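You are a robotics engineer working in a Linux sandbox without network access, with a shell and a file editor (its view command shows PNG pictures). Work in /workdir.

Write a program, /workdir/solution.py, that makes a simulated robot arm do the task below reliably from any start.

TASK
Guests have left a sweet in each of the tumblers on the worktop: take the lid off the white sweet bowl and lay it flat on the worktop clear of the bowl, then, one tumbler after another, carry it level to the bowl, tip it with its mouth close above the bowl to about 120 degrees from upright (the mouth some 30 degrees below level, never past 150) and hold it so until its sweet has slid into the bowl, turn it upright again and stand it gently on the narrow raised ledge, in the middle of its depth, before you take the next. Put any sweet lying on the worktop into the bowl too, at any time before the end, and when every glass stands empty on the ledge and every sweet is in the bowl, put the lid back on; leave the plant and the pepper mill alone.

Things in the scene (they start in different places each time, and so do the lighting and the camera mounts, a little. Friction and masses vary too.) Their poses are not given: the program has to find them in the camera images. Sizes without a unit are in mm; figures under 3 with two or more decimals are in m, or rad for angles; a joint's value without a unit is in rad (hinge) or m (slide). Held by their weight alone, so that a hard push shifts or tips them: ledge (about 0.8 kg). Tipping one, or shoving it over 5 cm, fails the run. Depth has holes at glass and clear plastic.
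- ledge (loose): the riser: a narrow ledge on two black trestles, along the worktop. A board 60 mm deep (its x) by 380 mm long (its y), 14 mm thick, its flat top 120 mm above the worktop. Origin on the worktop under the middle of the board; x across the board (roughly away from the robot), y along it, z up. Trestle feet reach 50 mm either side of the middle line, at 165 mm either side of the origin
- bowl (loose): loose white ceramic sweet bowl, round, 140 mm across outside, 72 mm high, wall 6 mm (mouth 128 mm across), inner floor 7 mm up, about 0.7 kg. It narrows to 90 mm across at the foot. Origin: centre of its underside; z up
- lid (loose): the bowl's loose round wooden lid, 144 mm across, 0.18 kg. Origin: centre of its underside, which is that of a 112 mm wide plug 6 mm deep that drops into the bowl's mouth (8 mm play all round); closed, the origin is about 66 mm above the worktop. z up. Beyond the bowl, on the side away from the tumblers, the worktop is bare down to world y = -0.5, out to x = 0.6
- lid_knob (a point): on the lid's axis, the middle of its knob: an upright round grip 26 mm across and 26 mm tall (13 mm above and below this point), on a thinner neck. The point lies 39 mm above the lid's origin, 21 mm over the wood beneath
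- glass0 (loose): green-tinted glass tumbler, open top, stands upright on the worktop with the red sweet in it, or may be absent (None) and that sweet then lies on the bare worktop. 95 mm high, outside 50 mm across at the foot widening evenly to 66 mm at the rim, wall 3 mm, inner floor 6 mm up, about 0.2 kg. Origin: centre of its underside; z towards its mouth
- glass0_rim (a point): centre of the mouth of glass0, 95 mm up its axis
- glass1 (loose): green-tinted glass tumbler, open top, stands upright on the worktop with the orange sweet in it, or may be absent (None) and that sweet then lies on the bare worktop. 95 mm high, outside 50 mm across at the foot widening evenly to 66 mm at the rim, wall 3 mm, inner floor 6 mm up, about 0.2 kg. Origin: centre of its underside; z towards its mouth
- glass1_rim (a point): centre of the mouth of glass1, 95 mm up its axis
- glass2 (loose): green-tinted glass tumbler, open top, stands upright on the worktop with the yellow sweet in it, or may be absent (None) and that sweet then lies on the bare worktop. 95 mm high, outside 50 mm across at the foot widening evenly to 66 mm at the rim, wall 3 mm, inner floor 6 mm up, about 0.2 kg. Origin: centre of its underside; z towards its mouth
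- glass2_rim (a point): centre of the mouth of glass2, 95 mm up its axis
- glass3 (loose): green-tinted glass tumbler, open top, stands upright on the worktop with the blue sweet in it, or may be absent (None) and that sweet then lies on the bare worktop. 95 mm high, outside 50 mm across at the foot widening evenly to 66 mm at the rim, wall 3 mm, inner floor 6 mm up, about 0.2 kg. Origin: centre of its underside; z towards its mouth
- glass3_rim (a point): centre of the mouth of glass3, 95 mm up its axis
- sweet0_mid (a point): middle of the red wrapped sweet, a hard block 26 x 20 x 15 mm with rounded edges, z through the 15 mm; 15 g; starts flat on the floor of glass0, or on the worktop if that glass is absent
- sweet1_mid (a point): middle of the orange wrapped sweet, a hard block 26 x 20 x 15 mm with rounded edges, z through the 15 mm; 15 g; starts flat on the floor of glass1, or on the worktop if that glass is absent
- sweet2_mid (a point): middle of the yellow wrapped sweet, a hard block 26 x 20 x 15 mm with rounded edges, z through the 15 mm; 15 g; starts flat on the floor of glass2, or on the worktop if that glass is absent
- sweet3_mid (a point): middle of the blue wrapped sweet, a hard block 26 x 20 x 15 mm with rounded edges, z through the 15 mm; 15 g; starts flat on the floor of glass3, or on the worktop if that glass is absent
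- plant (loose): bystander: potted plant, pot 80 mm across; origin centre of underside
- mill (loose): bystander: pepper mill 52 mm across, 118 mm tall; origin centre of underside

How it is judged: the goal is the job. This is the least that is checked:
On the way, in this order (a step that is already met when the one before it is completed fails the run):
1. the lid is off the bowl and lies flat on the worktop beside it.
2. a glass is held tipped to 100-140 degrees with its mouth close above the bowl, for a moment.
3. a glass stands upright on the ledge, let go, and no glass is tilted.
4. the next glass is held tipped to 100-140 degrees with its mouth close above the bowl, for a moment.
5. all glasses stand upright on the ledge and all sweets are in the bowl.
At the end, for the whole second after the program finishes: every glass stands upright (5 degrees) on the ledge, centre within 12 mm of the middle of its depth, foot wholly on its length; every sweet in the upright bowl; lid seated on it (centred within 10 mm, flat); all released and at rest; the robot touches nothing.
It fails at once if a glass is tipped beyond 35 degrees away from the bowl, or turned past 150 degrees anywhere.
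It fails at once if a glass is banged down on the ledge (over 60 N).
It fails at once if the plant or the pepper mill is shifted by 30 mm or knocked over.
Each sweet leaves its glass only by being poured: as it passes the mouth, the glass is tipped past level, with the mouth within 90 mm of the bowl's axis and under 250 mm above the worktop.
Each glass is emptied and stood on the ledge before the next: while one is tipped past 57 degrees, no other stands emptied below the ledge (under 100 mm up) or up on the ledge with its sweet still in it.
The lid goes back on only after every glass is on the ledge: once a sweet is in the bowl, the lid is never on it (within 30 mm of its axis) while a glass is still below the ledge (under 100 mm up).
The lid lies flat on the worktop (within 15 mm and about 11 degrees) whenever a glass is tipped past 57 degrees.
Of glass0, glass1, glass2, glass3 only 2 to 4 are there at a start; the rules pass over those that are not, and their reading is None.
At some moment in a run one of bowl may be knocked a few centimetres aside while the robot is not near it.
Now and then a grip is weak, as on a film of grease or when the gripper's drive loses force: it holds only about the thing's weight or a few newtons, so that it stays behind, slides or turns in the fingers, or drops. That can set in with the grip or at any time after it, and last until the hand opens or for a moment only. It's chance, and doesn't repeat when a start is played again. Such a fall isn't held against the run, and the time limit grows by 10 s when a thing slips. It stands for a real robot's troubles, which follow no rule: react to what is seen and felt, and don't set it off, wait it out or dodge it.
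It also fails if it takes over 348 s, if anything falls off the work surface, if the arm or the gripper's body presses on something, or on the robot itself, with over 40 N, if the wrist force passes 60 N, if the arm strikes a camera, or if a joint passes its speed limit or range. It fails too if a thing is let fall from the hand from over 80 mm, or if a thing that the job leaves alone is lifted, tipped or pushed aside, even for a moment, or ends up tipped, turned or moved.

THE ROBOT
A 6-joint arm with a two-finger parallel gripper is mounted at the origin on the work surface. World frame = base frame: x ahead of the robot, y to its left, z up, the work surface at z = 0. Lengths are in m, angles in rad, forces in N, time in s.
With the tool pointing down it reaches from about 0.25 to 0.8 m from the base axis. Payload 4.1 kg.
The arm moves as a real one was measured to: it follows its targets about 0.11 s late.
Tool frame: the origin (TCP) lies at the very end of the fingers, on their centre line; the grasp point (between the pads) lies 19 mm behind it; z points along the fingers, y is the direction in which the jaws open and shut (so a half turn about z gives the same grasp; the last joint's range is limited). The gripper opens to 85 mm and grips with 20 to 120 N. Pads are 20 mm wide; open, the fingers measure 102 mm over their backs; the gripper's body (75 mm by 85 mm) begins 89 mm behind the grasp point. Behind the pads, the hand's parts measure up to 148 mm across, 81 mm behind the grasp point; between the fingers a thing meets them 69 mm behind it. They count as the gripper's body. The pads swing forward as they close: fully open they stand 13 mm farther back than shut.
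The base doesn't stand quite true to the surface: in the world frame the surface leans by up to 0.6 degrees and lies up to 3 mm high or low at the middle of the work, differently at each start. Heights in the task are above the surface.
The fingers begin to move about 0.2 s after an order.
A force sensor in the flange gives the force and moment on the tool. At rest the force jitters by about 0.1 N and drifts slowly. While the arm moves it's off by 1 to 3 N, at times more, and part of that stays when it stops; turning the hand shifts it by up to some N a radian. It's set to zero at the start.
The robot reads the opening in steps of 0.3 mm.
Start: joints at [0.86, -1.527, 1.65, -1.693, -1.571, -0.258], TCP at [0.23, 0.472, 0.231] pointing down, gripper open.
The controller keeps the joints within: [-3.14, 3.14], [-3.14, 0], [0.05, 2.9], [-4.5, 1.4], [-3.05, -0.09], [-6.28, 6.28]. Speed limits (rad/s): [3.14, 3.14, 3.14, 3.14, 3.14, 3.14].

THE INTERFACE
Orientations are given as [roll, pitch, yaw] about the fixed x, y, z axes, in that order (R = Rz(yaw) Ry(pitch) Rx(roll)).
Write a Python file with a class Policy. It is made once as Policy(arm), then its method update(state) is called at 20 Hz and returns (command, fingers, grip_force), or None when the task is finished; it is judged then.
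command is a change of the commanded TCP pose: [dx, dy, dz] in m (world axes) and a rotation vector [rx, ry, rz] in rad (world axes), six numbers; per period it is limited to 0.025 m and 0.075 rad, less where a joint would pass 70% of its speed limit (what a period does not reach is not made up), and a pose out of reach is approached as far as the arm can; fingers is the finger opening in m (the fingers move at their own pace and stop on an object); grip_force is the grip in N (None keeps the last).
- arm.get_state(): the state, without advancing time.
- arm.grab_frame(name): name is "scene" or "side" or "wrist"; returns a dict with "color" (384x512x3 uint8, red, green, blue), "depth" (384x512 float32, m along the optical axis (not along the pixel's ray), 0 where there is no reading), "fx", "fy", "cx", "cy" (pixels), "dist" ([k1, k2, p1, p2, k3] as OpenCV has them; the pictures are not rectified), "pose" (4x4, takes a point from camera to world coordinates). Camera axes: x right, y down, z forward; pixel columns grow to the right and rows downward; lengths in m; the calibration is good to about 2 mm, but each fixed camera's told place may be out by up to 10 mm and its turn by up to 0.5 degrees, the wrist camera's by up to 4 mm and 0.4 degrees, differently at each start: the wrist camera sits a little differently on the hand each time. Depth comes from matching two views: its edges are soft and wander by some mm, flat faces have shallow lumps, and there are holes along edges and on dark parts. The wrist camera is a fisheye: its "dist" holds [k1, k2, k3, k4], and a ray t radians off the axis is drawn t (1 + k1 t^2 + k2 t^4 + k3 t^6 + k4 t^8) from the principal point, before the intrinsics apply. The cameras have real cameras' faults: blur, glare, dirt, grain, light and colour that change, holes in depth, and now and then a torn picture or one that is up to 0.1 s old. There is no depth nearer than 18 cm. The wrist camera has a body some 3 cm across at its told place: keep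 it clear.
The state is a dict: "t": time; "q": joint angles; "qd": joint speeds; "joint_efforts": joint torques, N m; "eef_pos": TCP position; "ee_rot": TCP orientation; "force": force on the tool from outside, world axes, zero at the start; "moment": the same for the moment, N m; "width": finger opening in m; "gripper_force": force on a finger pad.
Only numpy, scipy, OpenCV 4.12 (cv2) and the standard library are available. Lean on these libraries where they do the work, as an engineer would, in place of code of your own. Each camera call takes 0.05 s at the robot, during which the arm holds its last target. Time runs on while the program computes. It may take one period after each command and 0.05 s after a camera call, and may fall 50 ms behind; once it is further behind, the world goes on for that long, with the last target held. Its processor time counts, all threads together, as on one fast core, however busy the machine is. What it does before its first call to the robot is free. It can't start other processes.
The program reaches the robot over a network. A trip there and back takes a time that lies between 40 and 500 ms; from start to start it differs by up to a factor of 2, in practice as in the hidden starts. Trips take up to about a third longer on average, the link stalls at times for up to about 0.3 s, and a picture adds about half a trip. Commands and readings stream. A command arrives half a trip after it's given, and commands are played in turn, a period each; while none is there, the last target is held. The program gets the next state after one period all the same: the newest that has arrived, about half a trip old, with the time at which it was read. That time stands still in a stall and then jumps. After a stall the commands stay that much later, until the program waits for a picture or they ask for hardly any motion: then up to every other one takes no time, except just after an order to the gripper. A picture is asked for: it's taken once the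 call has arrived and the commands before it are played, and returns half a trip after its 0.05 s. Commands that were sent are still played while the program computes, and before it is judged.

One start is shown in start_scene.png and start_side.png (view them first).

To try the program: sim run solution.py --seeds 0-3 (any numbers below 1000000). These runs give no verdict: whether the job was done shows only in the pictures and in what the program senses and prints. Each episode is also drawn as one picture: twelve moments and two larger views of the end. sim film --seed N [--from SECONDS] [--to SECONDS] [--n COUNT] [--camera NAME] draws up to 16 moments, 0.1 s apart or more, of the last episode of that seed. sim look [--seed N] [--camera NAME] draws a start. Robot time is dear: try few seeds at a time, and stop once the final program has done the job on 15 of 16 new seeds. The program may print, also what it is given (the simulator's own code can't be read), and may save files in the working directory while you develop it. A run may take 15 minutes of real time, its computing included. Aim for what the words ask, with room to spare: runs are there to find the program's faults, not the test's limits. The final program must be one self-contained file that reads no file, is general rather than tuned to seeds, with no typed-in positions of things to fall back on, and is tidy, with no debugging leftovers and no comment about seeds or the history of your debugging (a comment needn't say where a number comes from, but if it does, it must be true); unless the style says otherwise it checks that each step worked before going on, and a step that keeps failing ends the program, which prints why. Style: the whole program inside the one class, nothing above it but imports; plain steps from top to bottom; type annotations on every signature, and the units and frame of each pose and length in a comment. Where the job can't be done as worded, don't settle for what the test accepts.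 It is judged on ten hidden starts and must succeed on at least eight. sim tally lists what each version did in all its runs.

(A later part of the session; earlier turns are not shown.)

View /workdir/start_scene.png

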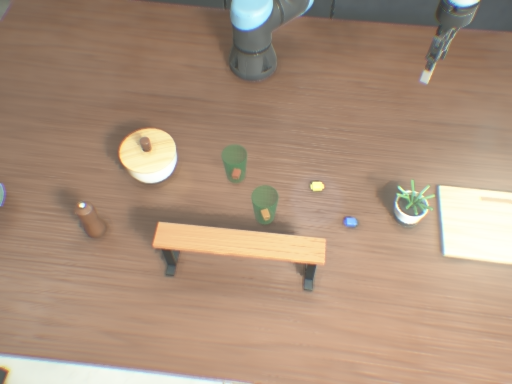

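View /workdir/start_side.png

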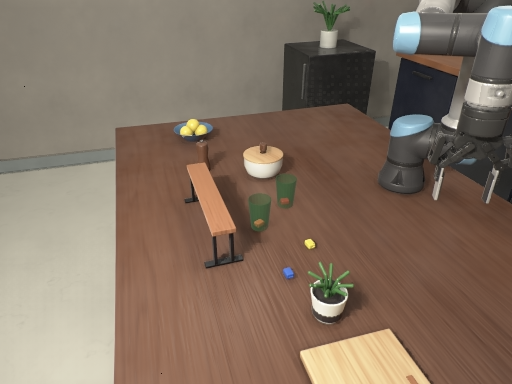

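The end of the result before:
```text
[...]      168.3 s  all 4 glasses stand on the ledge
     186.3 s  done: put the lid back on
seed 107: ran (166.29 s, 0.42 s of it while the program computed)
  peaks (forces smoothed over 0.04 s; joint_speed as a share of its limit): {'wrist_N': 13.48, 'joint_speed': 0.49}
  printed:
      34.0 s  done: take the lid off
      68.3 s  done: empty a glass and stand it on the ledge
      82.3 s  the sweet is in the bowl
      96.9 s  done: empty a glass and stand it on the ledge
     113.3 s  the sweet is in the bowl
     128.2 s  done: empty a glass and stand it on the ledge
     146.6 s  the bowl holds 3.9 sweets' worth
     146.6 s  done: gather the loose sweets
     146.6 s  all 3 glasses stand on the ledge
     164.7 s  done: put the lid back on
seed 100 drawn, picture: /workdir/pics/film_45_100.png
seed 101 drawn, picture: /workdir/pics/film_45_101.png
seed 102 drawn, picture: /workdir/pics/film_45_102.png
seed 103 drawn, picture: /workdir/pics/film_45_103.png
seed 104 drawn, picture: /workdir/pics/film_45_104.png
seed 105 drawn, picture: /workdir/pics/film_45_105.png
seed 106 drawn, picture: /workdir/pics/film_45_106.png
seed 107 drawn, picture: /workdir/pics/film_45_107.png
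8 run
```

```bash
cd /workdir; grep -o "^    def [a-z_]*" solution.py | sort | uniq -d; sed -n 505,800p solution.py; cat > ends.py <<'E'
import sys,glob,cv2,numpy as np
ims=[]
for s in range(int(sys.argv[1]),int(sys.argv[1])+8):
    im=cv2.imread(sorted(glob.glob(f'pics/film_*_{s}.png'))[-1]); a=cv2.resize(im[450:675,900:1200],(450,338)); b=cv2.resize(im[745:1045,700:1100],(450,338))
    c=np.hstack([a,b]); cv2.putText(c,str(s),(380,30),0,.8,(0,255,255),2); ims.append(c)
cv2.imwrite('m.png',np.vstack([np.hstack(ims[i:i+2]) for i in range(0,8,2)]))
E
python3 ends.py 100
```

View /workdir/m.png

```text
        self.fingers = 0.08
        things = self.obstacles(without=self.glass)
        grasp, hold = max(grasps, key=lambda option: min(self.room_at(option[0], things), 0.006)
                          - 0.002 * abs(option[1][2] - self.HOLD[2]) - 0.05 * abs(option[1][1]))
        if self.clearance(grasp, things) < -0.005:
            raise self.Mishap("there is no room for the hand at the fallen glass")
        yield from self.travel(grasp, lowest=grasp[2] + 0.10)
        yield from self.grasp("glass", 0.042, 0.07)
        self.hold = hold
        upright = np.r_[grasp[:2], grasp[2] + 0.11, self.POUR_HEADING, hold[2]]
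        if hold[2] < self.MOST_LEAN and self.room_at(upright, things) > 0.02:
            yield from self.travel(upright)
        yield from self.set_aside("the glass had fallen")

    # ------------------------------------------------------------------ the loose sweets

    def gather_sweets(self) -> Steps:
        """Search the glasses' places and the bowl's surroundings, and put every sweet there into the bowl."""
        middle = self.ledge[:2] - 0.2 * self.towards(self.ledge[2])
        outlooks = [(middle + [0, 0.22], self.RIGHT), (self.bowl, self.RIGHT), (self.bowl, self.LEFT), (middle, self.LEFT)]
        for number, (target, heading) in enumerate(outlooks):
            yield from self.hover(target, heading, height=0.2)
            view = self.look("wrist")
            sweets = self.find_sweets(view)
            for sweet in sorted(sweets, key=lambda sweet: -sweet[1]):
                yield from self.fetch_sweet(sweet)
            if number > 0:
                if sweets or number == 3:
                    yield from self.hover(self.bowl, heading, height=0.2)
                    view = self.look("wrist")
                self.bowl = self.find_bowl([view])
                count = self.count_in_bowl(view)
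                self.say(f"the bowl holds {count:.1f} sweets' worth")
                if count > self.SWEETS - 0.6:
                    return
        raise self.Mishap("a sweet is missing from the bowl")

    def fetch_sweet(self, sweet: np.ndarray) -> Steps:
        """Put the sweet near [x, y, heading] into the bowl."""
        self.fingers = 0.045
        yield from self.hover(sweet, self.RIGHT, height=0.1)
        near = [found for found in self.find_sweets(self.look("wrist")) if np.linalg.norm(found[:2] - sweet[:2]) < 0.025]
        if not near:
            return

        # Best gripped from straight above and across its width, but the hand can lean away from things nearby.
        things, options = self.obstacles(), []
        for turns, lean in product(range(4), (0.0, 0.3, 0.55)):
            heading = (near[0][2] + turns * np.pi / 2 + np.pi) % (2 * np.pi) - np.pi
            tips = np.r_[near[0][:2], 0.003 + 0.01 * np.sin(lean), heading, lean]
            grasp = self.drawn_back(tips, self.TIP)
            cost = 0.004 * (turns % 2) + 0.015 * lean + 0.001 * abs(heading - self.RIGHT)
            options.append((min(self.room_at(grasp, things), 0.025) - cost, grasp))
        _, grasp = max(options, key=lambda option: option[0])
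        if self.clearance(grasp, things) < -0.008:
            raise self.Mishap("there is no room for the hand at a sweet")
        yield from self.travel(grasp, lowest=0.06)
        yield from self.grasp("sweet", 0.008, 0.036)

        # Let it go low over the emptiest part of the bowl, clear of the sweets already there.
        yield from self.hover(self.bowl, self.RIGHT, height=0.125)
        view = self.look("wrist")
        self.bowl = self.find_bowl([view])
        tops = cv2.dilate(self.plan_view(view, np.nan_to_num(view.points[..., 2]), 0.03), self.disc(25))
        spot = self.peak(self.within(self.bowl, 0.02) * (1 - self.disc_mean(tops, 0.006)))
        low = [*spot, min(self.TIP + 0.022 + tops[self.within(spot, 0.005)].max(), 0.09)]
        yield from self.move([*spot, self.hand[2], self.freest_heading(low), 0], settle=False)
        yield from self.move([*low, *self.hand[3:]])
        yield from self.release(0.04)
        yield from self.rise(0.125)

    # ------------------------------------------------------------------ keeping clear

    def obstacles(self, without: np.ndarray | None = None, lid: bool = True) -> np.ndarray:
        """What stands on the worktop, and the robot's base, as upright cylinders [x, y, radius, height]."""
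        along = self.towards(self.ledge[2] + self.LEFT)
        rows = [[*self.ledge[:2] + s * along, 0.032, self.LEDGE_HEIGHT] for s in np.linspace(-0.17, 0.17, 18)]
        rows += [[*self.bowl + 0.067 * self.towards(h), 0.004, self.BOWL_HEIGHT] for h in np.linspace(0, 2 * np.pi, 30)]
        rows += [[*glass[:2], self.RIM_RADIUS, glass[2] + self.GLASS_MIDDLE] for glass in self.glasses(without)]
        rows += [[0, 0, 0.09, 0.24]]
        if lid:
            x, y, z = np.r_[self.bowl, self.LID_SEAT] if self.lid is None else self.lid[:3]
            rows += [[x, y, self.LID_RADIUS, z + self.LID_TOP], [x, y, 0.013, z + self.LID_KNOB + 0.013]]
        return np.vstack([rows, self.clutter])

    def glasses(self, without: np.ndarray | None) -> list[np.ndarray]:
        """Poses of the glasses that are not in the hand, but for this one."""
        loose = [self.glass] if self.glass is not None and self.hold is None else []
        return [glass for glass in self.waiting + self.finished + loose if glass is not without]

    def arm_pose(self, hand: np.ndarray) -> tuple[np.ndarray, np.ndarray]:
        """The joint angles for a hand pose, and the places of the three wrist joints (a UR5e's link lengths)."""
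        x, _, z = self.tool_rotation(hand).as_matrix().T
        upper_arm, forearm = 0.425, 0.3922
        third = hand[:3] - 0.289 * z
        pan = np.arctan2(third[1], third[0]) - np.arcsin(min(0.1333 / np.hypot(*third[:2]), 1))
        out, across = np.r_[self.towards(pan), 0], np.r_[self.towards(pan + self.LEFT), 0]
        link = np.cross(z, across) / np.linalg.norm(np.cross(z, across))
        second = third - 0.0997 * link
        first = second - 0.1333 * across
        reach, height = first @ out, first[2] - 0.1625
        elbow = np.arccos(np.clip((reach ** 2 + height ** 2 - upper_arm ** 2 - forearm ** 2) / (2 * upper_arm * forearm), -1, 1))
        shoulder = -np.arctan2(height, reach) - np.arctan2(forearm * np.sin(elbow), upper_arm + forearm * np.cos(elbow))
        pitch = -np.pi / 2 - np.arctan2(link[2], link @ out) - shoulder - elbow
        joints = np.array([pan, shoulder, elbow, pitch, -np.arccos(z @ across), np.arctan2(x @ np.cross(z, link), x @ link)])
        return joints, np.array([first, second, third])

    def clearance(self, hand: np.ndarray, things: np.ndarray, with_load: bool = False) -> float:
        """Least gap between the things and the hand or wrist; -1 where the arm cannot take the pose with ease."""
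        joints, wrist = self.arm_pose(hand)
        if not (0.4 < joints[2] < 2.6 and -4.1 < joints[3] < 1.0 and -2.8 < joints[4] < -0.35):
            return -1.0
        # Spheres [x, y, z, radius] in the tool's axes from the grasp point: body and camera, fingers, load.
        body = [[0, 0, z, 0.046] for z in (-0.115, -0.15, -0.19, -0.23)] + [[self.CAMERA, 0, -0.17, 0.025]]
        half = max(self.fingers, self.state["width"] if self.least_width else 0) / 2
        finger = [(half + 0.002, 0.008, 0.011), (half + 0.003, -0.014, 0.012), (half + 0.005, -0.032, 0.014),
                  (half + 0.009, -0.052, 0.016), (0.055, -0.081, 0.021)]
        spheres = body + [[0, side * y, z, radius] for side in (-1, 1) for y, z, radius in finger]
        if with_load and self.hold is not None:
            _, up, lean = self.hold
            spheres += [[s * np.sin(lean), 0, -s * np.cos(lean), 0.034] for s in (-0.02 - up, 0.02 - up)]
        spheres = np.array(spheres)
        centres = np.vstack([wrist, hand[:3] + self.tool_rotation(hand).apply(spheres[:, :3])])
        radii = np.r_[np.full(len(wrist), 0.065), spheres[:, 3]]
        aside = np.linalg.norm(centres[:, None, :2] - things[:, :2], axis=-1) - things[:, 2]
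        to_things = np.hypot(aside.clip(0), (centres[:, 2:] - things[:, 3]).clip(0)) - radii[:, None]
        to_worktop = (centres[:, 2] - radii)[:len(wrist) + len(body)]
        return float(min(to_things.min(), to_worktop.min()))

    def freest_heading(self, position: list[float]) -> float:
        """The heading near the present one that leaves a downward hand at x, y, z the most room."""
        things = self.obstacles(lid=False)
        headings = self.hand[3] + np.r_[0, -0.5, 0.5, -1, 1]
        return max(headings, key=lambda heading: min(self.clearance(np.r_[position, heading, 0], things), 0.012))

    def room_at(self, hand: np.ndarray, things: np.ndarray, with_load: bool = False) -> float:
        """The clearance of a hand pose that is also to be reached from above and left backwards."""
        poses = hand, hand + [0, 0, 0.2, 0, 0], self.drawn_back(hand, 0.1)
        return min(self.clearance(pose, things, with_load) for pose in poses)

    # ------------------------------------------------------------------ moving

    @staticmethod
    def towards(heading: float) -> np.ndarray:
        return np.array([np.cos(heading), np.sin(heading)])

    @staticmethod
    def turned(heading: float, tilt: float) -> Rotation:
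        return Rotation.from_euler("ZY", [heading, tilt])

    @staticmethod
    def tool_rotation(hand: np.ndarray) -> Rotation:
        return Rotation.from_euler("ZYX", [hand[3], -hand[4], np.pi])

    def drawn_back(self, hand: np.ndarray, distance: float) -> np.ndarray:
        """The hand pose this far back along the fingers."""
        return hand - np.r_[self.tool_rotation(hand).apply([0, 0, distance]), 0, 0]

    def step(self, hand: np.ndarray) -> tuple:
        """One period's order, which takes the commanded pose to this hand pose; it also watches the grip."""
        if self.least_width:
            self.slipped |= self.weak() or abs(self.state["width"] - self.width) > 0.0015
            if self.state["width"] < self.least_width:
                self.least_width, self.hold = 0.0, None
                raise self.Mishap("the thing in the hand has slipped out")
        self.hand = np.array(hand, float)
        turn = self.tool_rotation(hand)
        position = self.worktop[:3] @ np.r_[hand[:3] + turn.apply([0, 0, self.TIP]), 1]  # TCP, world
        turn = Rotation.from_matrix(self.worktop[:3, :3]) * turn
        command = np.r_[position - self.sent[0], (turn * self.sent[1].inv()).as_rotvec()]
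        self.sent = (position, turn)
        return command, self.fingers, self.GRIP

    def wait(self, seconds: float) -> Steps:
        for _ in range(round(seconds / self.PERIOD)):
            yield self.step(self.hand)

    def follow(self, path: Callable[[float], np.ndarray], seconds: float, until: Callable[[], bool] | None = None) -> Steps:
        """Run along the hand poses path(0..1), starting and ending softly, slowly enough for every joint."""
        joints = np.unwrap([self.arm_pose(path(s))[0] for s in np.linspace(0, 1, 13)], axis=0)
        seconds = max(seconds, 12 * abs(np.diff(joints, axis=0)).max())
        for phase in np.linspace(0, np.pi, int(seconds / self.PERIOD) + 2)[1:]:
            if until and until():
                return
            yield self.step(path((1 - np.cos(phase)) / 2))

    def move(self, goal: np.ndarray | list, settle: bool = True) -> Steps:
        """Go straight to a hand pose."""
        start, change = self.hand, goal - self.hand
        distance, angle = np.linalg.norm(change[:3]), np.linalg.norm(change[3:])
        seconds = max(distance / 0.22, np.sqrt(distance / 0.17), angle / 0.85, np.sqrt(angle / 0.85))
        if seconds > 0.02:
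            yield from self.follow(lambda s: start + s * change, seconds)
        if settle:
            yield from self.settle()

    def rise(self, height: float) -> Steps:
        yield from self.move([*self.hand[:2], max(height, self.hand[2]), *self.hand[3:]], settle=False)

    def travel(self, goal: np.ndarray | list, lowest: float = 0.0, settle: bool = True) -> Steps:
        """Go up, across and down to a hand pose, crossing at the lowest height that is well clear of everything.

        Where the straight way is awkward for the arm, it goes by a point nearer the middle of its reach.
        """
        things, halfway = self.obstacles(), (self.hand + goal) / 2
        routes = [[goal]] + [[np.r_[radius * halfway[:2] / np.hypot(*halfway[:2]), halfway[2:]], goal] for radius in (0.6, 0.45)]
        for height in np.arange(max(lowest, goal[2], min(self.hand[2], goal[2] + 0.15)), 0.45, 0.012):
            for route in routes:
                corners = [np.r_[pose[:2], height, pose[3:]] for pose in [self.hand, *route]]
                legs = [np.linspace(a, b, 4 + int(np.linalg.norm((b - a) * [30, 30, 0, 4, 4]))) for a, b in pairwise(corners)]
                if all(self.clearance(pose, things, True) > 0.014 for pose in np.vstack(legs)):
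                    yield from self.rise(height)
                    for corner in corners[1:]:
                        yield from self.move(corner, settle=False)
                    yield from self.move(goal, settle)
                    return
        raise RuntimeError("there is no clear way for the arm")

    def hover(self, target: np.ndarray, heading: float, height: float = 0.24, short: float = 0.0) -> Steps:
        """With the fingers pointing down, bring the wrist camera over the target's x, y, or this far short of it.

        The hand stays at this height, or higher if something is in its way.
        """
        goal, things = np.r_[target[:2] - (self.CAMERA + short) * self.towards(heading), height, heading, 0], self.obstacles()
        while self.clearance(goal, things) < 0.018 and goal[2] < 0.35:
            goal[2] += 0.01
        yield from self.travel(goal)

    def settle(self) -> Steps:
        """Wait until the arm is at rest on its target, or is held a little short of it by something it touches."""
        for period in range(70):
            yield self.step(self.hand)
            error = np.linalg.norm(self.state["eef_pos"] - self.sent[0])
            if error < (0.0013 if period < 30 else 0.006) and np.abs(self.state["qd"]).max() < 0.02:
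                return
        raise RuntimeError("the arm did not reach its target")

    def touch_down(self, start: np.ndarray | list, reach: float) -> Steps:
        """Come down to a hand pose and on by at most `reach`, until the hand feels support; returns whether it did.

        The command is kept only a little below the measured height, so that however late the
        readings come the push stays small. A hand leaning on a glass gives more than an upright one.
        """
        yield from self.settle()
        free, sag, bottom = self.state["force"][2], self.state["eef_pos"][2] - self.sent[0][2], start[2] - reach
        yield from self.move(start)
        yield from self.wait(0.15)
        if self.state["force"][2] - free < 7:  # not touching yet: the reading drifts as the arm moves, so take it afresh
            free = self.state["force"][2]
        most, keep = (0.0007, 0.0) if self.hold is None else (0.0014, 0.0005)
        for _ in range(500):
            lead = self.state["eef_pos"][2] - self.sent[0][2] - sag
            if self.state["force"][2] - free > 3.5:
                yield self.step(self.hand + [0, 0, lead - keep, 0, 0])
                return True
            if self.hand[2] <= bottom and lead < most / 2:
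                break
            yield self.step(self.hand - [0, 0, 0.0002 * (lead < most and self.hand[2] > bottom), 0, 0])
        return False

    def work_fingers(self, opening: float) -> Steps:
        """Order an opening and wait until the fingers have got there or have stopped on something."""
        self.fingers = opening
        start = width = self.state["width"]
        since = self.state["t"]
        for _ in range(70):
            yield self.step(self.hand)
            if abs(self.state["width"] - width) > 0.0005:
                since, width = self.state["t"], self.state["width"]
            if abs(width - opening) < 0.001 or (abs(width - start) > 0.003 and self.state["t"] - since > 0.25):
                return

    def grasp(self, what: str, least: float, most: float) -> Steps:
        """Close the fingers on a thing that should hold them between these widths, and hold them firmly."""
        opening = self.fingers
        yield from self.work_fingers(0.0)
        if not least < self.state["width"] < most or self.weak():
            yield from self.work_fingers(opening)
            raise self.Mishap(f"no firm grip on the {what}")
        self.least_width, self.width, self.slipped = least, self.state["width"], False

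    def release(self, opening: float) -> Steps:
        self.least_width, self.hold = 0.0, None
        yield from self.work_fingers(opening)

    def weak(self) -> bool:
        """Whether the pads press much less than they were ordered to."""
        return self.state["gripper_force"] < 0.65 * self.GRIP

    # ------------------------------------------------------------------ pictures

    def look(self, name: str) -> View:
        return self.level(self.grab(name))

    def grab(self, name: str) -> dict:
        """A picture with its points in the camera frame (NaN where there is no depth)."""
```

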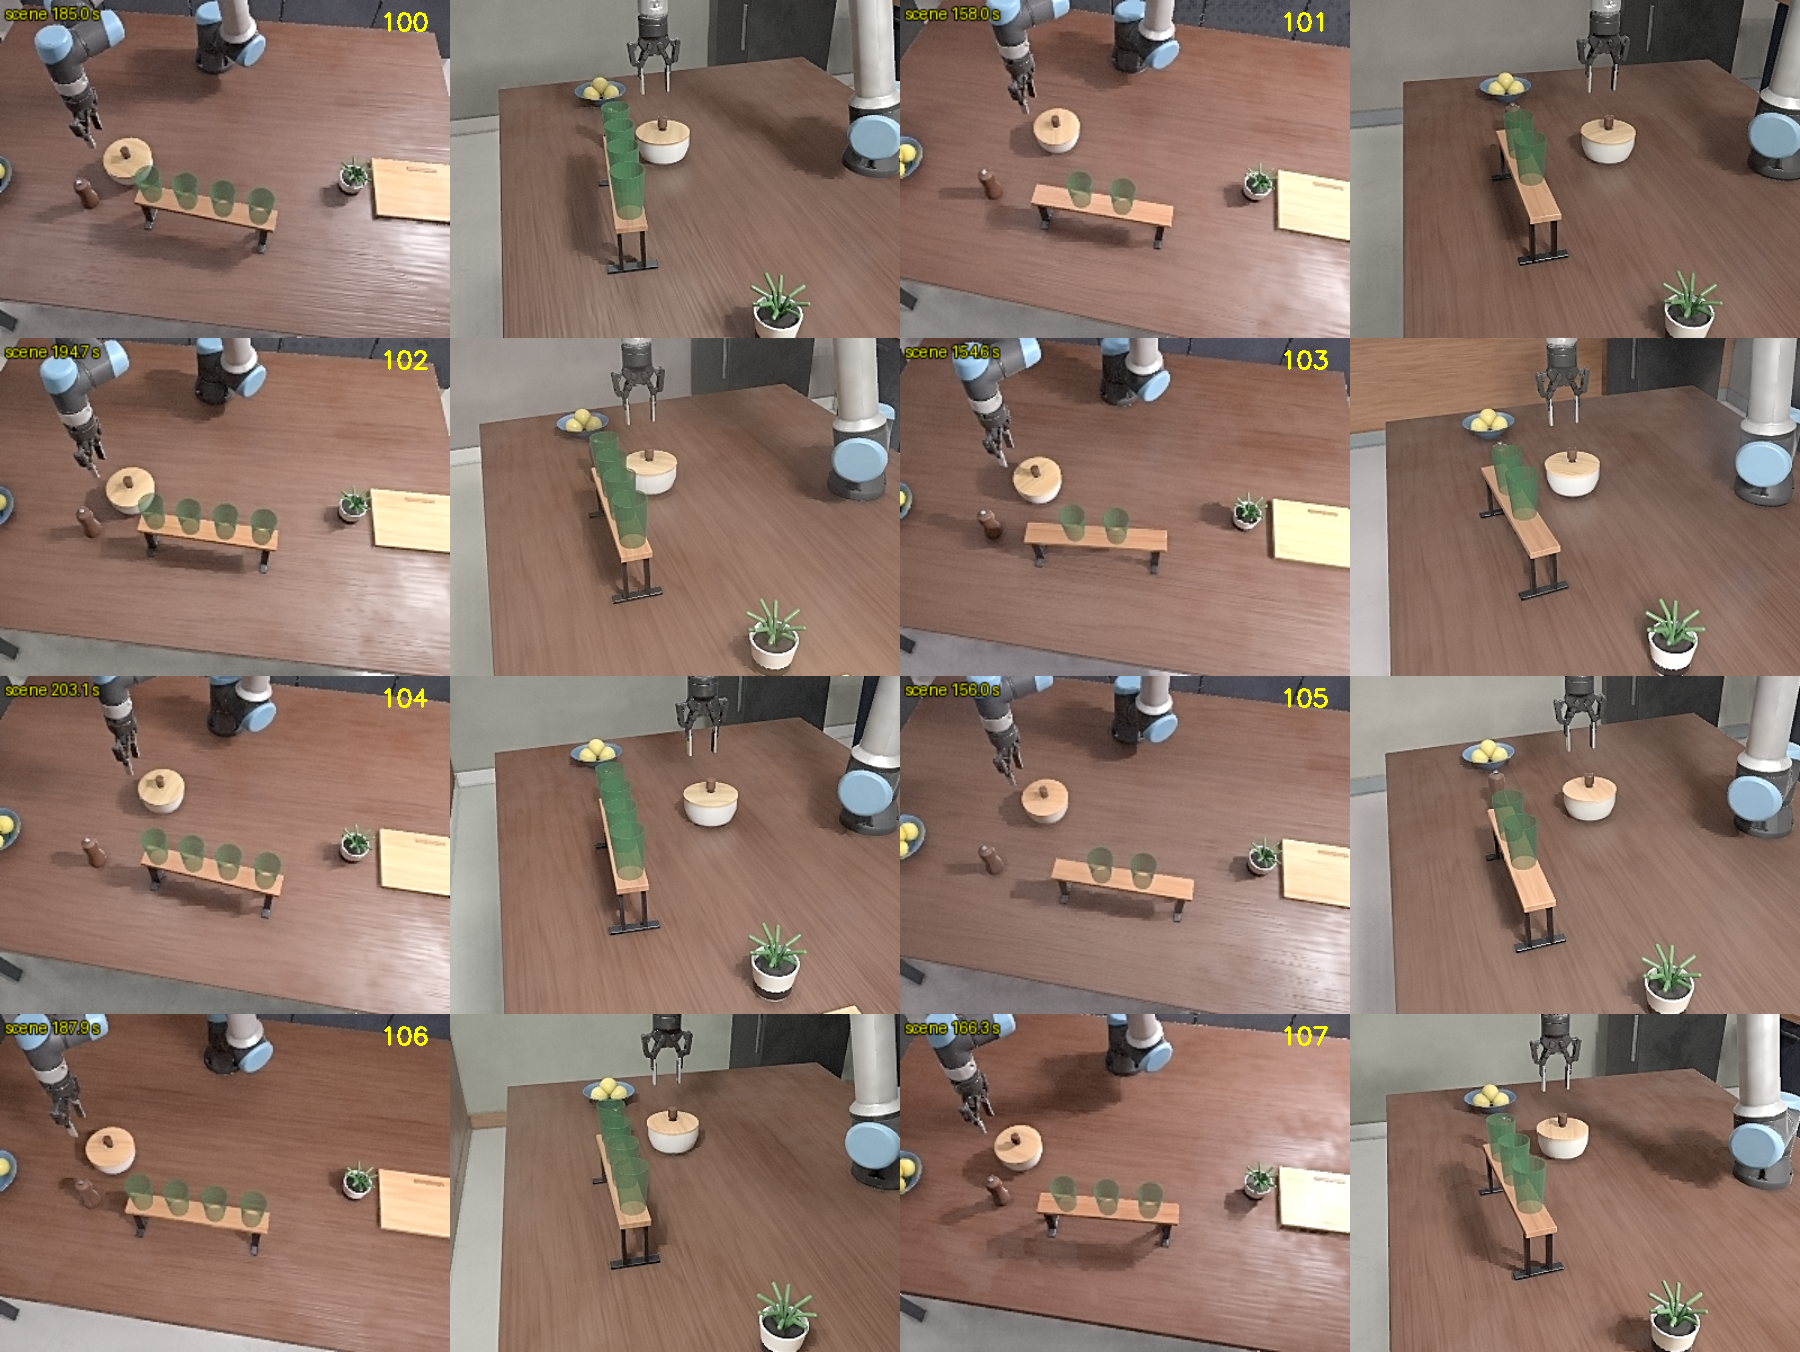

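```bash
cd /workdir && md5sum solution.py && sim run solution.py --seeds 108-115 > f2.txt 2>&1; grep -v "done: survey\|done: feel\|found" f2.txt | cut -c1-220
```

```text
091b0f9537b926123c609c8f235528d1  solution.py
seed 108: ran (160.59 s, 0.33 s of it while the program computed)
  peaks (forces smoothed over 0.04 s; joint_speed as a share of its limit): {'wrist_N': 14.72, 'joint_speed': 0.49}
  printed:
      38.1 s  the bowl has moved
      38.1 s  done: take the lid off
      58.3 s  the sweet is in the bowl
      74.7 s  done: empty a glass and stand it on the ledge
      90.7 s  the sweet is in the bowl
     106.9 s  done: empty a glass and stand it on the ledge
     138.0 s  the bowl holds 4.0 sweets' worth
     138.0 s  done: gather the loose sweets
     138.0 s  all 2 glasses stand on the ledge
     158.8 s  done: put the lid back on
seed 109: ran (170.52 s, 0.45 s of it while the program computed)
  peaks (forces smoothed over 0.04 s; joint_speed as a share of its limit): {'wrist_N': 13.83, 'joint_speed': 0.49}
  printed:
      36.2 s  done: take the lid off
      70.2 s  done: empty a glass and stand it on the ledge
      85.4 s  the sweet is in the bowl
     100.5 s  done: empty a glass and stand it on the ledge
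     131.8 s  done: empty a glass and stand it on the ledge
     149.1 s  the bowl holds 3.9 sweets' worth
     149.1 s  done: gather the loose sweets
     149.1 s  all 3 glasses stand on the ledge
     168.8 s  done: put the lid back on
seed 110: ran (177.08 s, 0.45 s of it while the program computed)
  peaks (forces smoothed over 0.04 s; joint_speed as a share of its limit): {'wrist_N': 13.74, 'joint_speed': 0.49}
  printed:
      28.9 s  mishap: no firm grip on the lid
      41.6 s  the bowl has moved
      41.6 s  done: take the lid off
      60.6 s  the sweet is in the bowl
      75.4 s  done: empty a glass and stand it on the ledge
     106.9 s  done: empty a glass and stand it on the ledge
     138.9 s  done: empty a glass and stand it on the ledge
     156.7 s  the bowl holds 3.9 sweets' worth
     156.7 s  done: gather the loose sweets
     156.7 s  all 3 glasses stand on the ledge
     175.4 s  done: put the lid back on
seed 111: ran (160.83 s, 0.35 s of it while the program computed)
  peaks (forces smoothed over 0.04 s; joint_speed as a share of its limit): {'wrist_N': 13.19, 'joint_speed': 0.49}
  printed:
      39.0 s  done: take the lid off
      76.0 s  done: empty a glass and stand it on the ledge
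      92.7 s  the sweet is in the bowl
     109.6 s  done: empty a glass and stand it on the ledge
     138.5 s  the bowl holds 3.7 sweets' worth
     138.5 s  done: gather the loose sweets
     138.5 s  all 2 glasses stand on the ledge
     159.1 s  done: put the lid back on
seed 112: ran (148.1 s, 0.33 s of it while the program computed)
  peaks (forces smoothed over 0.04 s; joint_speed as a share of its limit): {'wrist_N': 14.86, 'joint_speed': 0.49}
  printed:
      35.2 s  the bowl has moved
      35.2 s  done: take the lid off
      54.0 s  the sweet is in the bowl
      68.3 s  done: empty a glass and stand it on the ledge
      99.4 s  done: empty a glass and stand it on the ledge
     127.9 s  the bowl holds 4.4 sweets' worth
     127.9 s  done: gather the loose sweets
     127.9 s  all 2 glasses stand on the ledge
     146.5 s  done: put the lid back on
seed 113: ran (158.72 s, 0.35 s of it while the program computed)
  peaks (forces smoothed over 0.04 s; joint_speed as a share of its limit): {'wrist_N': 14.24, 'joint_speed': 0.49}
  printed:
      37.4 s  done: take the lid off
      55.2 s  the sweet is in the bowl
      71.6 s  done: empty a glass and stand it on the ledge
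     106.4 s  done: empty a glass and stand it on the ledge
     135.3 s  the bowl holds 4.1 sweets' worth
     135.3 s  done: gather the loose sweets
     135.3 s  all 2 glasses stand on the ledge
     156.9 s  done: put the lid back on
seed 114: ran (167.64 s, 0.43 s of it while the program computed)
  peaks (forces smoothed over 0.04 s; joint_speed as a share of its limit): {'wrist_N': 12.61, 'joint_speed': 0.49}
  printed:
      34.7 s  done: take the lid off
      69.8 s  done: empty a glass and stand it on the ledge
      69.8 s  the bowl has moved
      83.7 s  the sweet is in the bowl
      99.1 s  done: empty a glass and stand it on the ledge
     130.6 s  done: empty a glass and stand it on the ledge
     147.0 s  the bowl holds 4.0 sweets' worth
     147.0 s  done: gather the loose sweets
     147.0 s  all 3 glasses stand on the ledge
     166.0 s  done: put the lid back on
seed 115: ran (170.58 s, 0.43 s of it while the program computed)
  peaks (forces smoothed over 0.04 s; joint_speed as a share of its limit): {'wrist_N': 12.68, 'joint_speed': 0.49}
  printed:
      15.4 s  the bowl has moved
      41.3 s  done: take the lid off
      59.2 s  the sweet is in the bowl
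      73.8 s  done: empty a glass and stand it on the ledge
      87.2 s  the sweet is in the bowl
     102.7 s  done: empty a glass and stand it on the ledge
     119.0 s  the sweet is in the bowl
     134.3 s  done: empty a glass and stand it on the ledge
     150.5 s  the bowl holds 4.0 sweets' worth
     150.5 s  done: gather the loose sweets
     150.5 s  all 3 glasses stand on the ledge
     169.0 s  done: put the lid back on
seed 108 drawn, picture: /workdir/pics/film_53_108.png
seed 109 drawn, picture: /workdir/pics/film_53_109.png
seed 110 drawn, picture: /workdir/pics/film_53_110.png
seed 111 drawn, picture: /workdir/pics/film_53_111.png
seed 112 drawn, picture: /workdir/pics/film_53_112.png
seed 113 drawn, picture: /workdir/pics/film_53_113.png
seed 114 drawn, picture: /workdir/pics/film_53_114.png
seed 115 drawn, picture: /workdir/pics/film_53_115.png
8 run
```

```bash
cd /workdir && python3 ends.py 108; sim tally solution.py | tail -40; echo; sim tally | tail -70 | cut -c1-220
```

View /workdir/m.png

```text
versions 1-6: 17 runs
version 7, dev.py: 4 runs, on seeds 8-11; peak wrist force 14 N, highest fall 51 mm, largest shift of a thing to be left alone 0 mm
version 8, f1.py: 1 runs, on seeds 11; peak wrist force 12 N, highest fall 12 mm, largest shift of a thing to be left alone 0 mm
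version 9, f2.py: 1 runs, on seeds 12; peak wrist force 13 N, highest fall 41 mm, largest shift of a thing to be left alone 0 mm
version 10, f1.py: 1 runs, on seeds 11; peak wrist force 15 N, highest fall 63 mm, largest shift of a thing to be left alone 0 mm
version 11, f2.py: 1 runs, on seeds 12; peak wrist force 60 N, highest fall 39 mm, largest shift of a thing to be left alone 0 mm
version 12, f2.py: 1 runs, on seeds 12; peak wrist force 14 N, highest fall 38 mm, largest shift of a thing to be left alone 0 mm
version 13, dev.py: 4 runs, on seeds 20-23; peak wrist force 14 N, highest fall 62 mm, largest shift of a thing to be left alone 0 mm
version 14, f2.py: 1 runs, on seeds 21; peak wrist force 12 N, highest fall 46 mm, largest shift of a thing to be left alone 0 mm
version 15, f2.py: 1 runs, on seeds 21; peak wrist force 11 N, highest fall 52 mm, largest shift of a thing to be left alone 0 mm
version 16, dev.py: 4 runs, on seeds 24-27; peak wrist force 14 N, highest fall 55 mm, largest shift of a thing to be left alone 0 mm
version 17, f2.py: 1 runs, on seeds 12; peak wrist force 44 N, highest fall 47 mm, largest shift of a thing to be left alone 0 mm
version 18, solution.py as it stands: 16 runs, on seeds 100-115; peak wrist force 20 N, highest fall 63 mm, largest shift of a thing to be left alone 0 mm

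versions 1-6: 17 runs
version 7, dev.py: 4 runs, on seeds 8-11; peak wrist force 14 N, highest fall 51 mm, largest shift of a thing to be left alone 0 mm
version 8, f1.py: 1 runs, on seeds 11; peak wrist force 12 N, highest fall 12 mm, largest shift of a thing to be left alone 0 mm
version 9, f2.py: 1 runs, on seeds 12; peak wrist force 13 N, highest fall 41 mm, largest shift of a thing to be left alone 0 mm
version 10, f1.py: 1 runs, on seeds 11; peak wrist force 15 N, highest fall 63 mm, largest shift of a thing to be left alone 0 mm
version 11, f2.py: 1 runs, on seeds 12; peak wrist force 60 N, highest fall 39 mm, largest shift of a thing to be left alone 0 mm
version 12, f2.py: 1 runs, on seeds 12; peak wrist force 14 N, highest fall 38 mm, largest shift of a thing to be left alone 0 mm
version 13, dev.py: 4 runs, on seeds 20-23; peak wrist force 14 N, highest fall 62 mm, largest shift of a thing to be left alone 0 mm
version 14, f2.py: 1 runs, on seeds 21; peak wrist force 12 N, highest fall 46 mm, largest shift of a thing to be left alone 0 mm
version 15, f2.py: 1 runs, on seeds 21; peak wrist force 11 N, highest fall 52 mm, largest shift of a thing to be left alone 0 mm
version 16, dev.py: 4 runs, on seeds 24-27; peak wrist force 14 N, highest fall 55 mm, largest shift of a thing to be left alone 0 mm
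version 17, f2.py: 1 runs, on seeds 12; peak wrist force 44 N, highest fall 47 mm, largest shift of a thing to be left alone 0 mm
version 18, solution.py as it stands: 16 runs, on seeds 100-115; peak wrist force 20 N, highest fall 63 mm, largest shift of a thing to be left alone 0 mm
```

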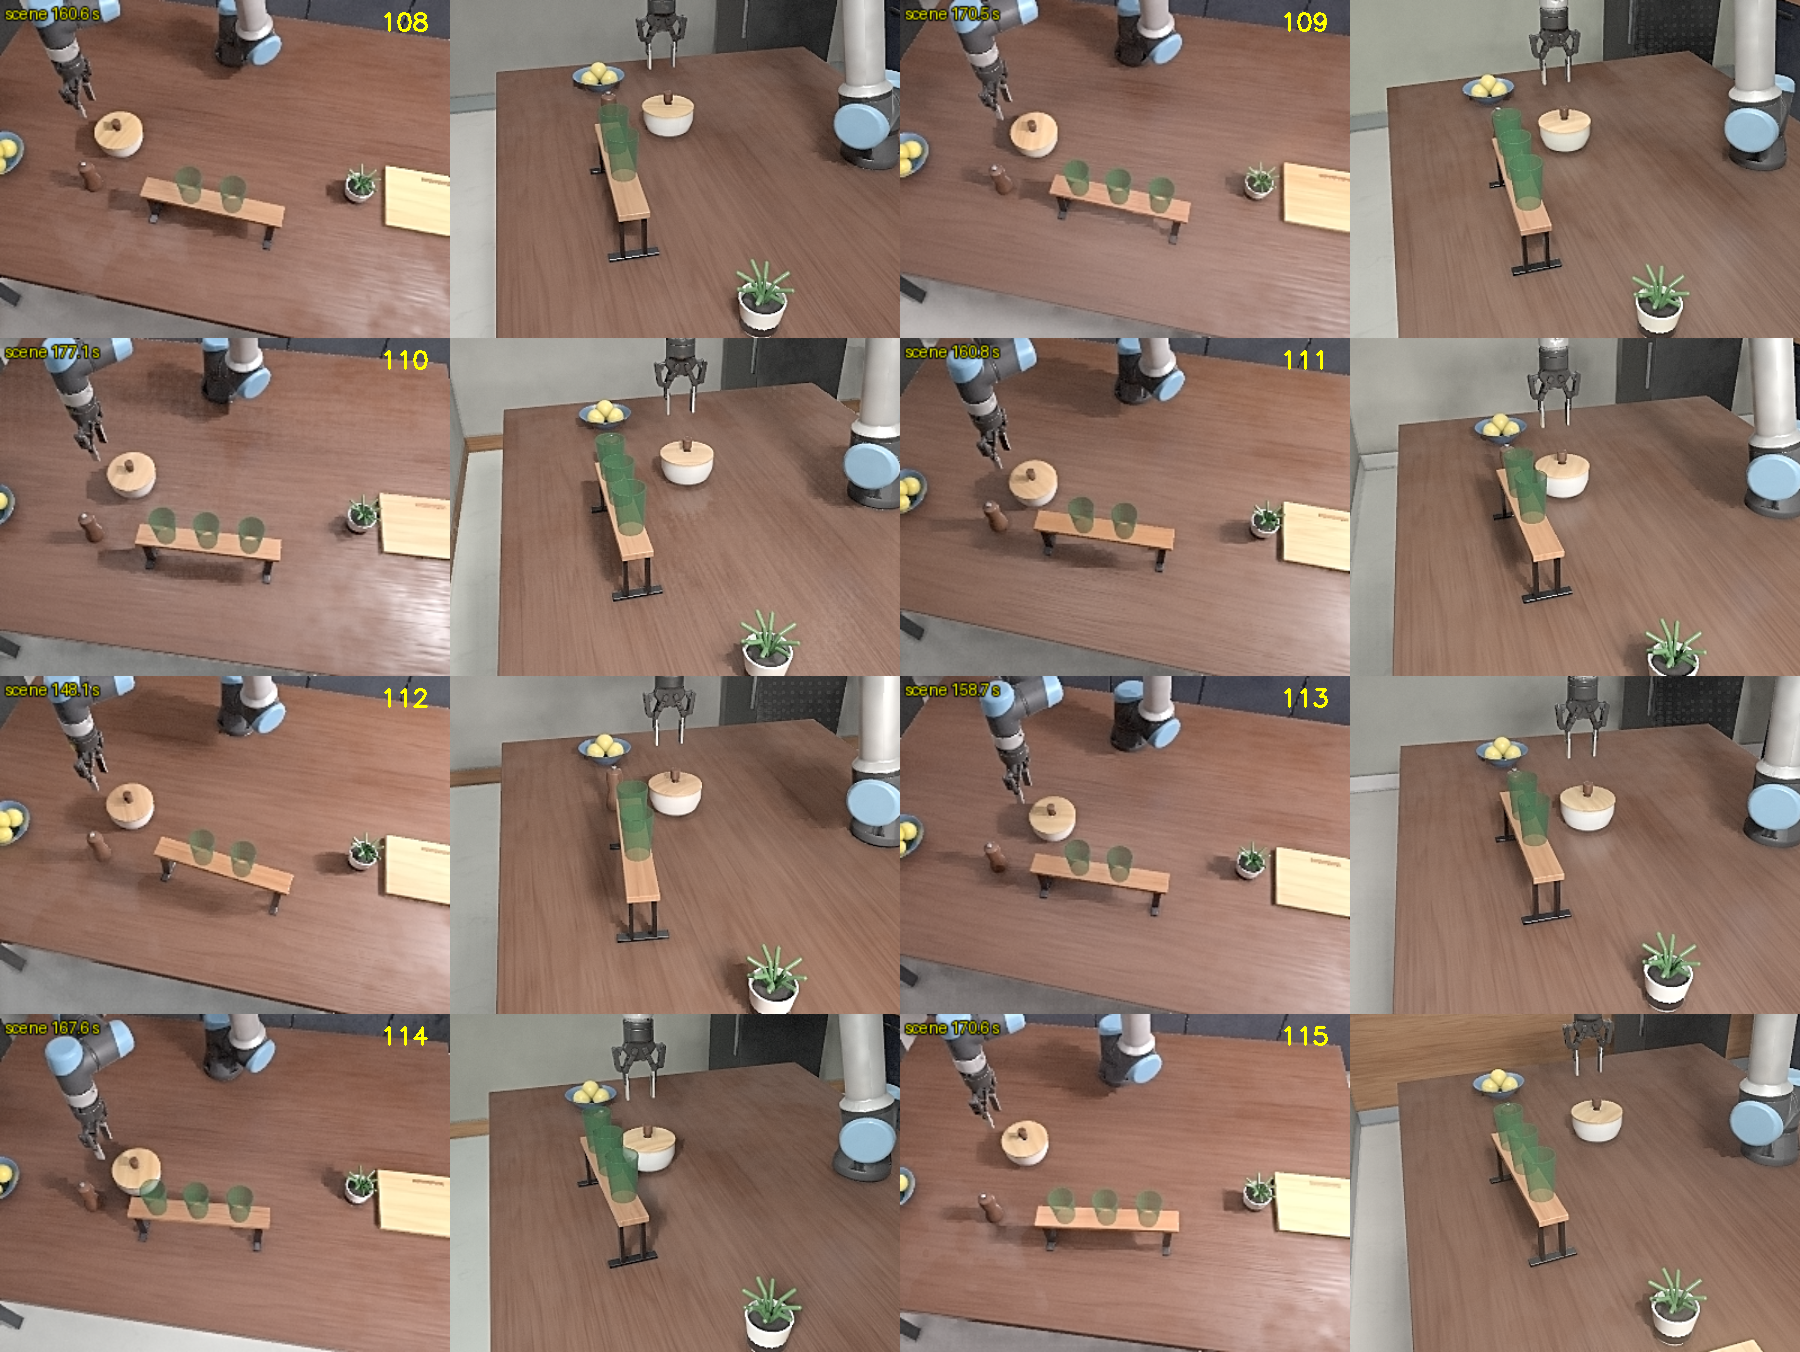

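```bash
cd /workdir && sim film --seed 110 --from 22 --to 42 --n 16; grep -h "^seed.*ran\|stand on the ledge$\|mishap\|has moved" f1.txt f2.txt | grep -v "done:" | cut -c1-120; md5sum solution.py
```

```text
picture: /workdir/pics/part_5_110.png
seed 100: ran (184.99 s, 0.51 s of it while the program computed)
     164.6 s  all 4 glasses stand on the ledge
seed 101: ran (158.04 s, 0.33 s of it while the program computed)
      27.9 s  mishap: the thing in the hand has slipped out
      43.5 s  the bowl has moved
     137.3 s  all 2 glasses stand on the ledge
seed 102: ran (194.74 s, 0.53 s of it while the program computed)
      65.7 s  the bowl has moved
     165.2 s  all 4 glasses stand on the ledge
     175.2 s  mishap: the thing in the hand has slipped out
seed 103: ran (154.62 s, 0.31 s of it while the program computed)
      35.5 s  the bowl has moved
     131.4 s  all 2 glasses stand on the ledge
seed 104: ran (203.08 s, 0.51 s of it while the program computed)
      38.0 s  the bowl has moved
     180.1 s  all 4 glasses stand on the ledge
seed 105: ran (156.03 s, 0.31 s of it while the program computed)
      51.7 s  the bowl has moved
     134.6 s  all 2 glasses stand on the ledge
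seed 106: ran (187.87 s, 0.53 s of it while the program computed)
      70.2 s  the bowl has moved
     168.3 s  all 4 glasses stand on the ledge
seed 107: ran (166.29 s, 0.42 s of it while the program computed)
     146.6 s  all 3 glasses stand on the ledge
seed 108: ran (160.59 s, 0.33 s of it while the program computed)
      38.1 s  the bowl has moved
     138.0 s  all 2 glasses stand on the ledge
seed 109: ran (170.52 s, 0.45 s of it while the program computed)
     149.1 s  all 3 glasses stand on the ledge
seed 110: ran (177.08 s, 0.45 s of it while the program computed)
      28.9 s  mishap: no firm grip on the lid
      41.6 s  the bowl has moved
     156.7 s  all 3 glasses stand on the ledge
seed 111: ran (160.83 s, 0.35 s of it while the program computed)
     138.5 s  all 2 glasses stand on the ledge
seed 112: ran (148.1 s, 0.33 s of it while the program computed)
      35.2 s  the bowl has moved
     127.9 s  all 2 glasses stand on the ledge
seed 113: ran (158.72 s, 0.35 s of it while the program computed)
     135.3 s  all 2 glasses stand on the ledge
seed 114: ran (167.64 s, 0.43 s of it while the program computed)
      69.8 s  the bowl has moved
     147.0 s  all 3 glasses stand on the ledge
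seed 115: ran (170.58 s, 0.43 s of it while the program computed)
      15.4 s  the bowl has moved
     150.5 s  all 3 glasses stand on the ledge
091b0f9537b926123c609c8f235528d1  solution.py
```

View /workdir/pics/part_5_110.png

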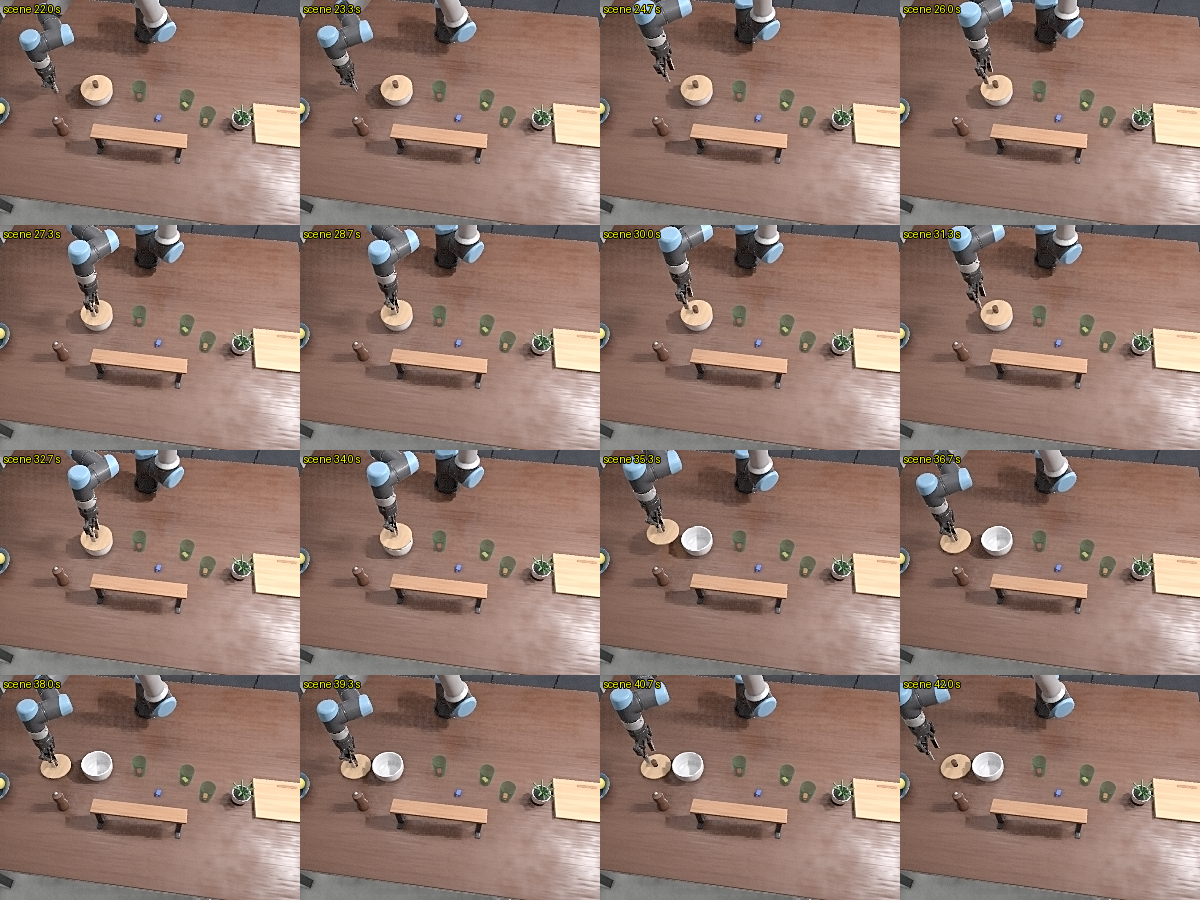

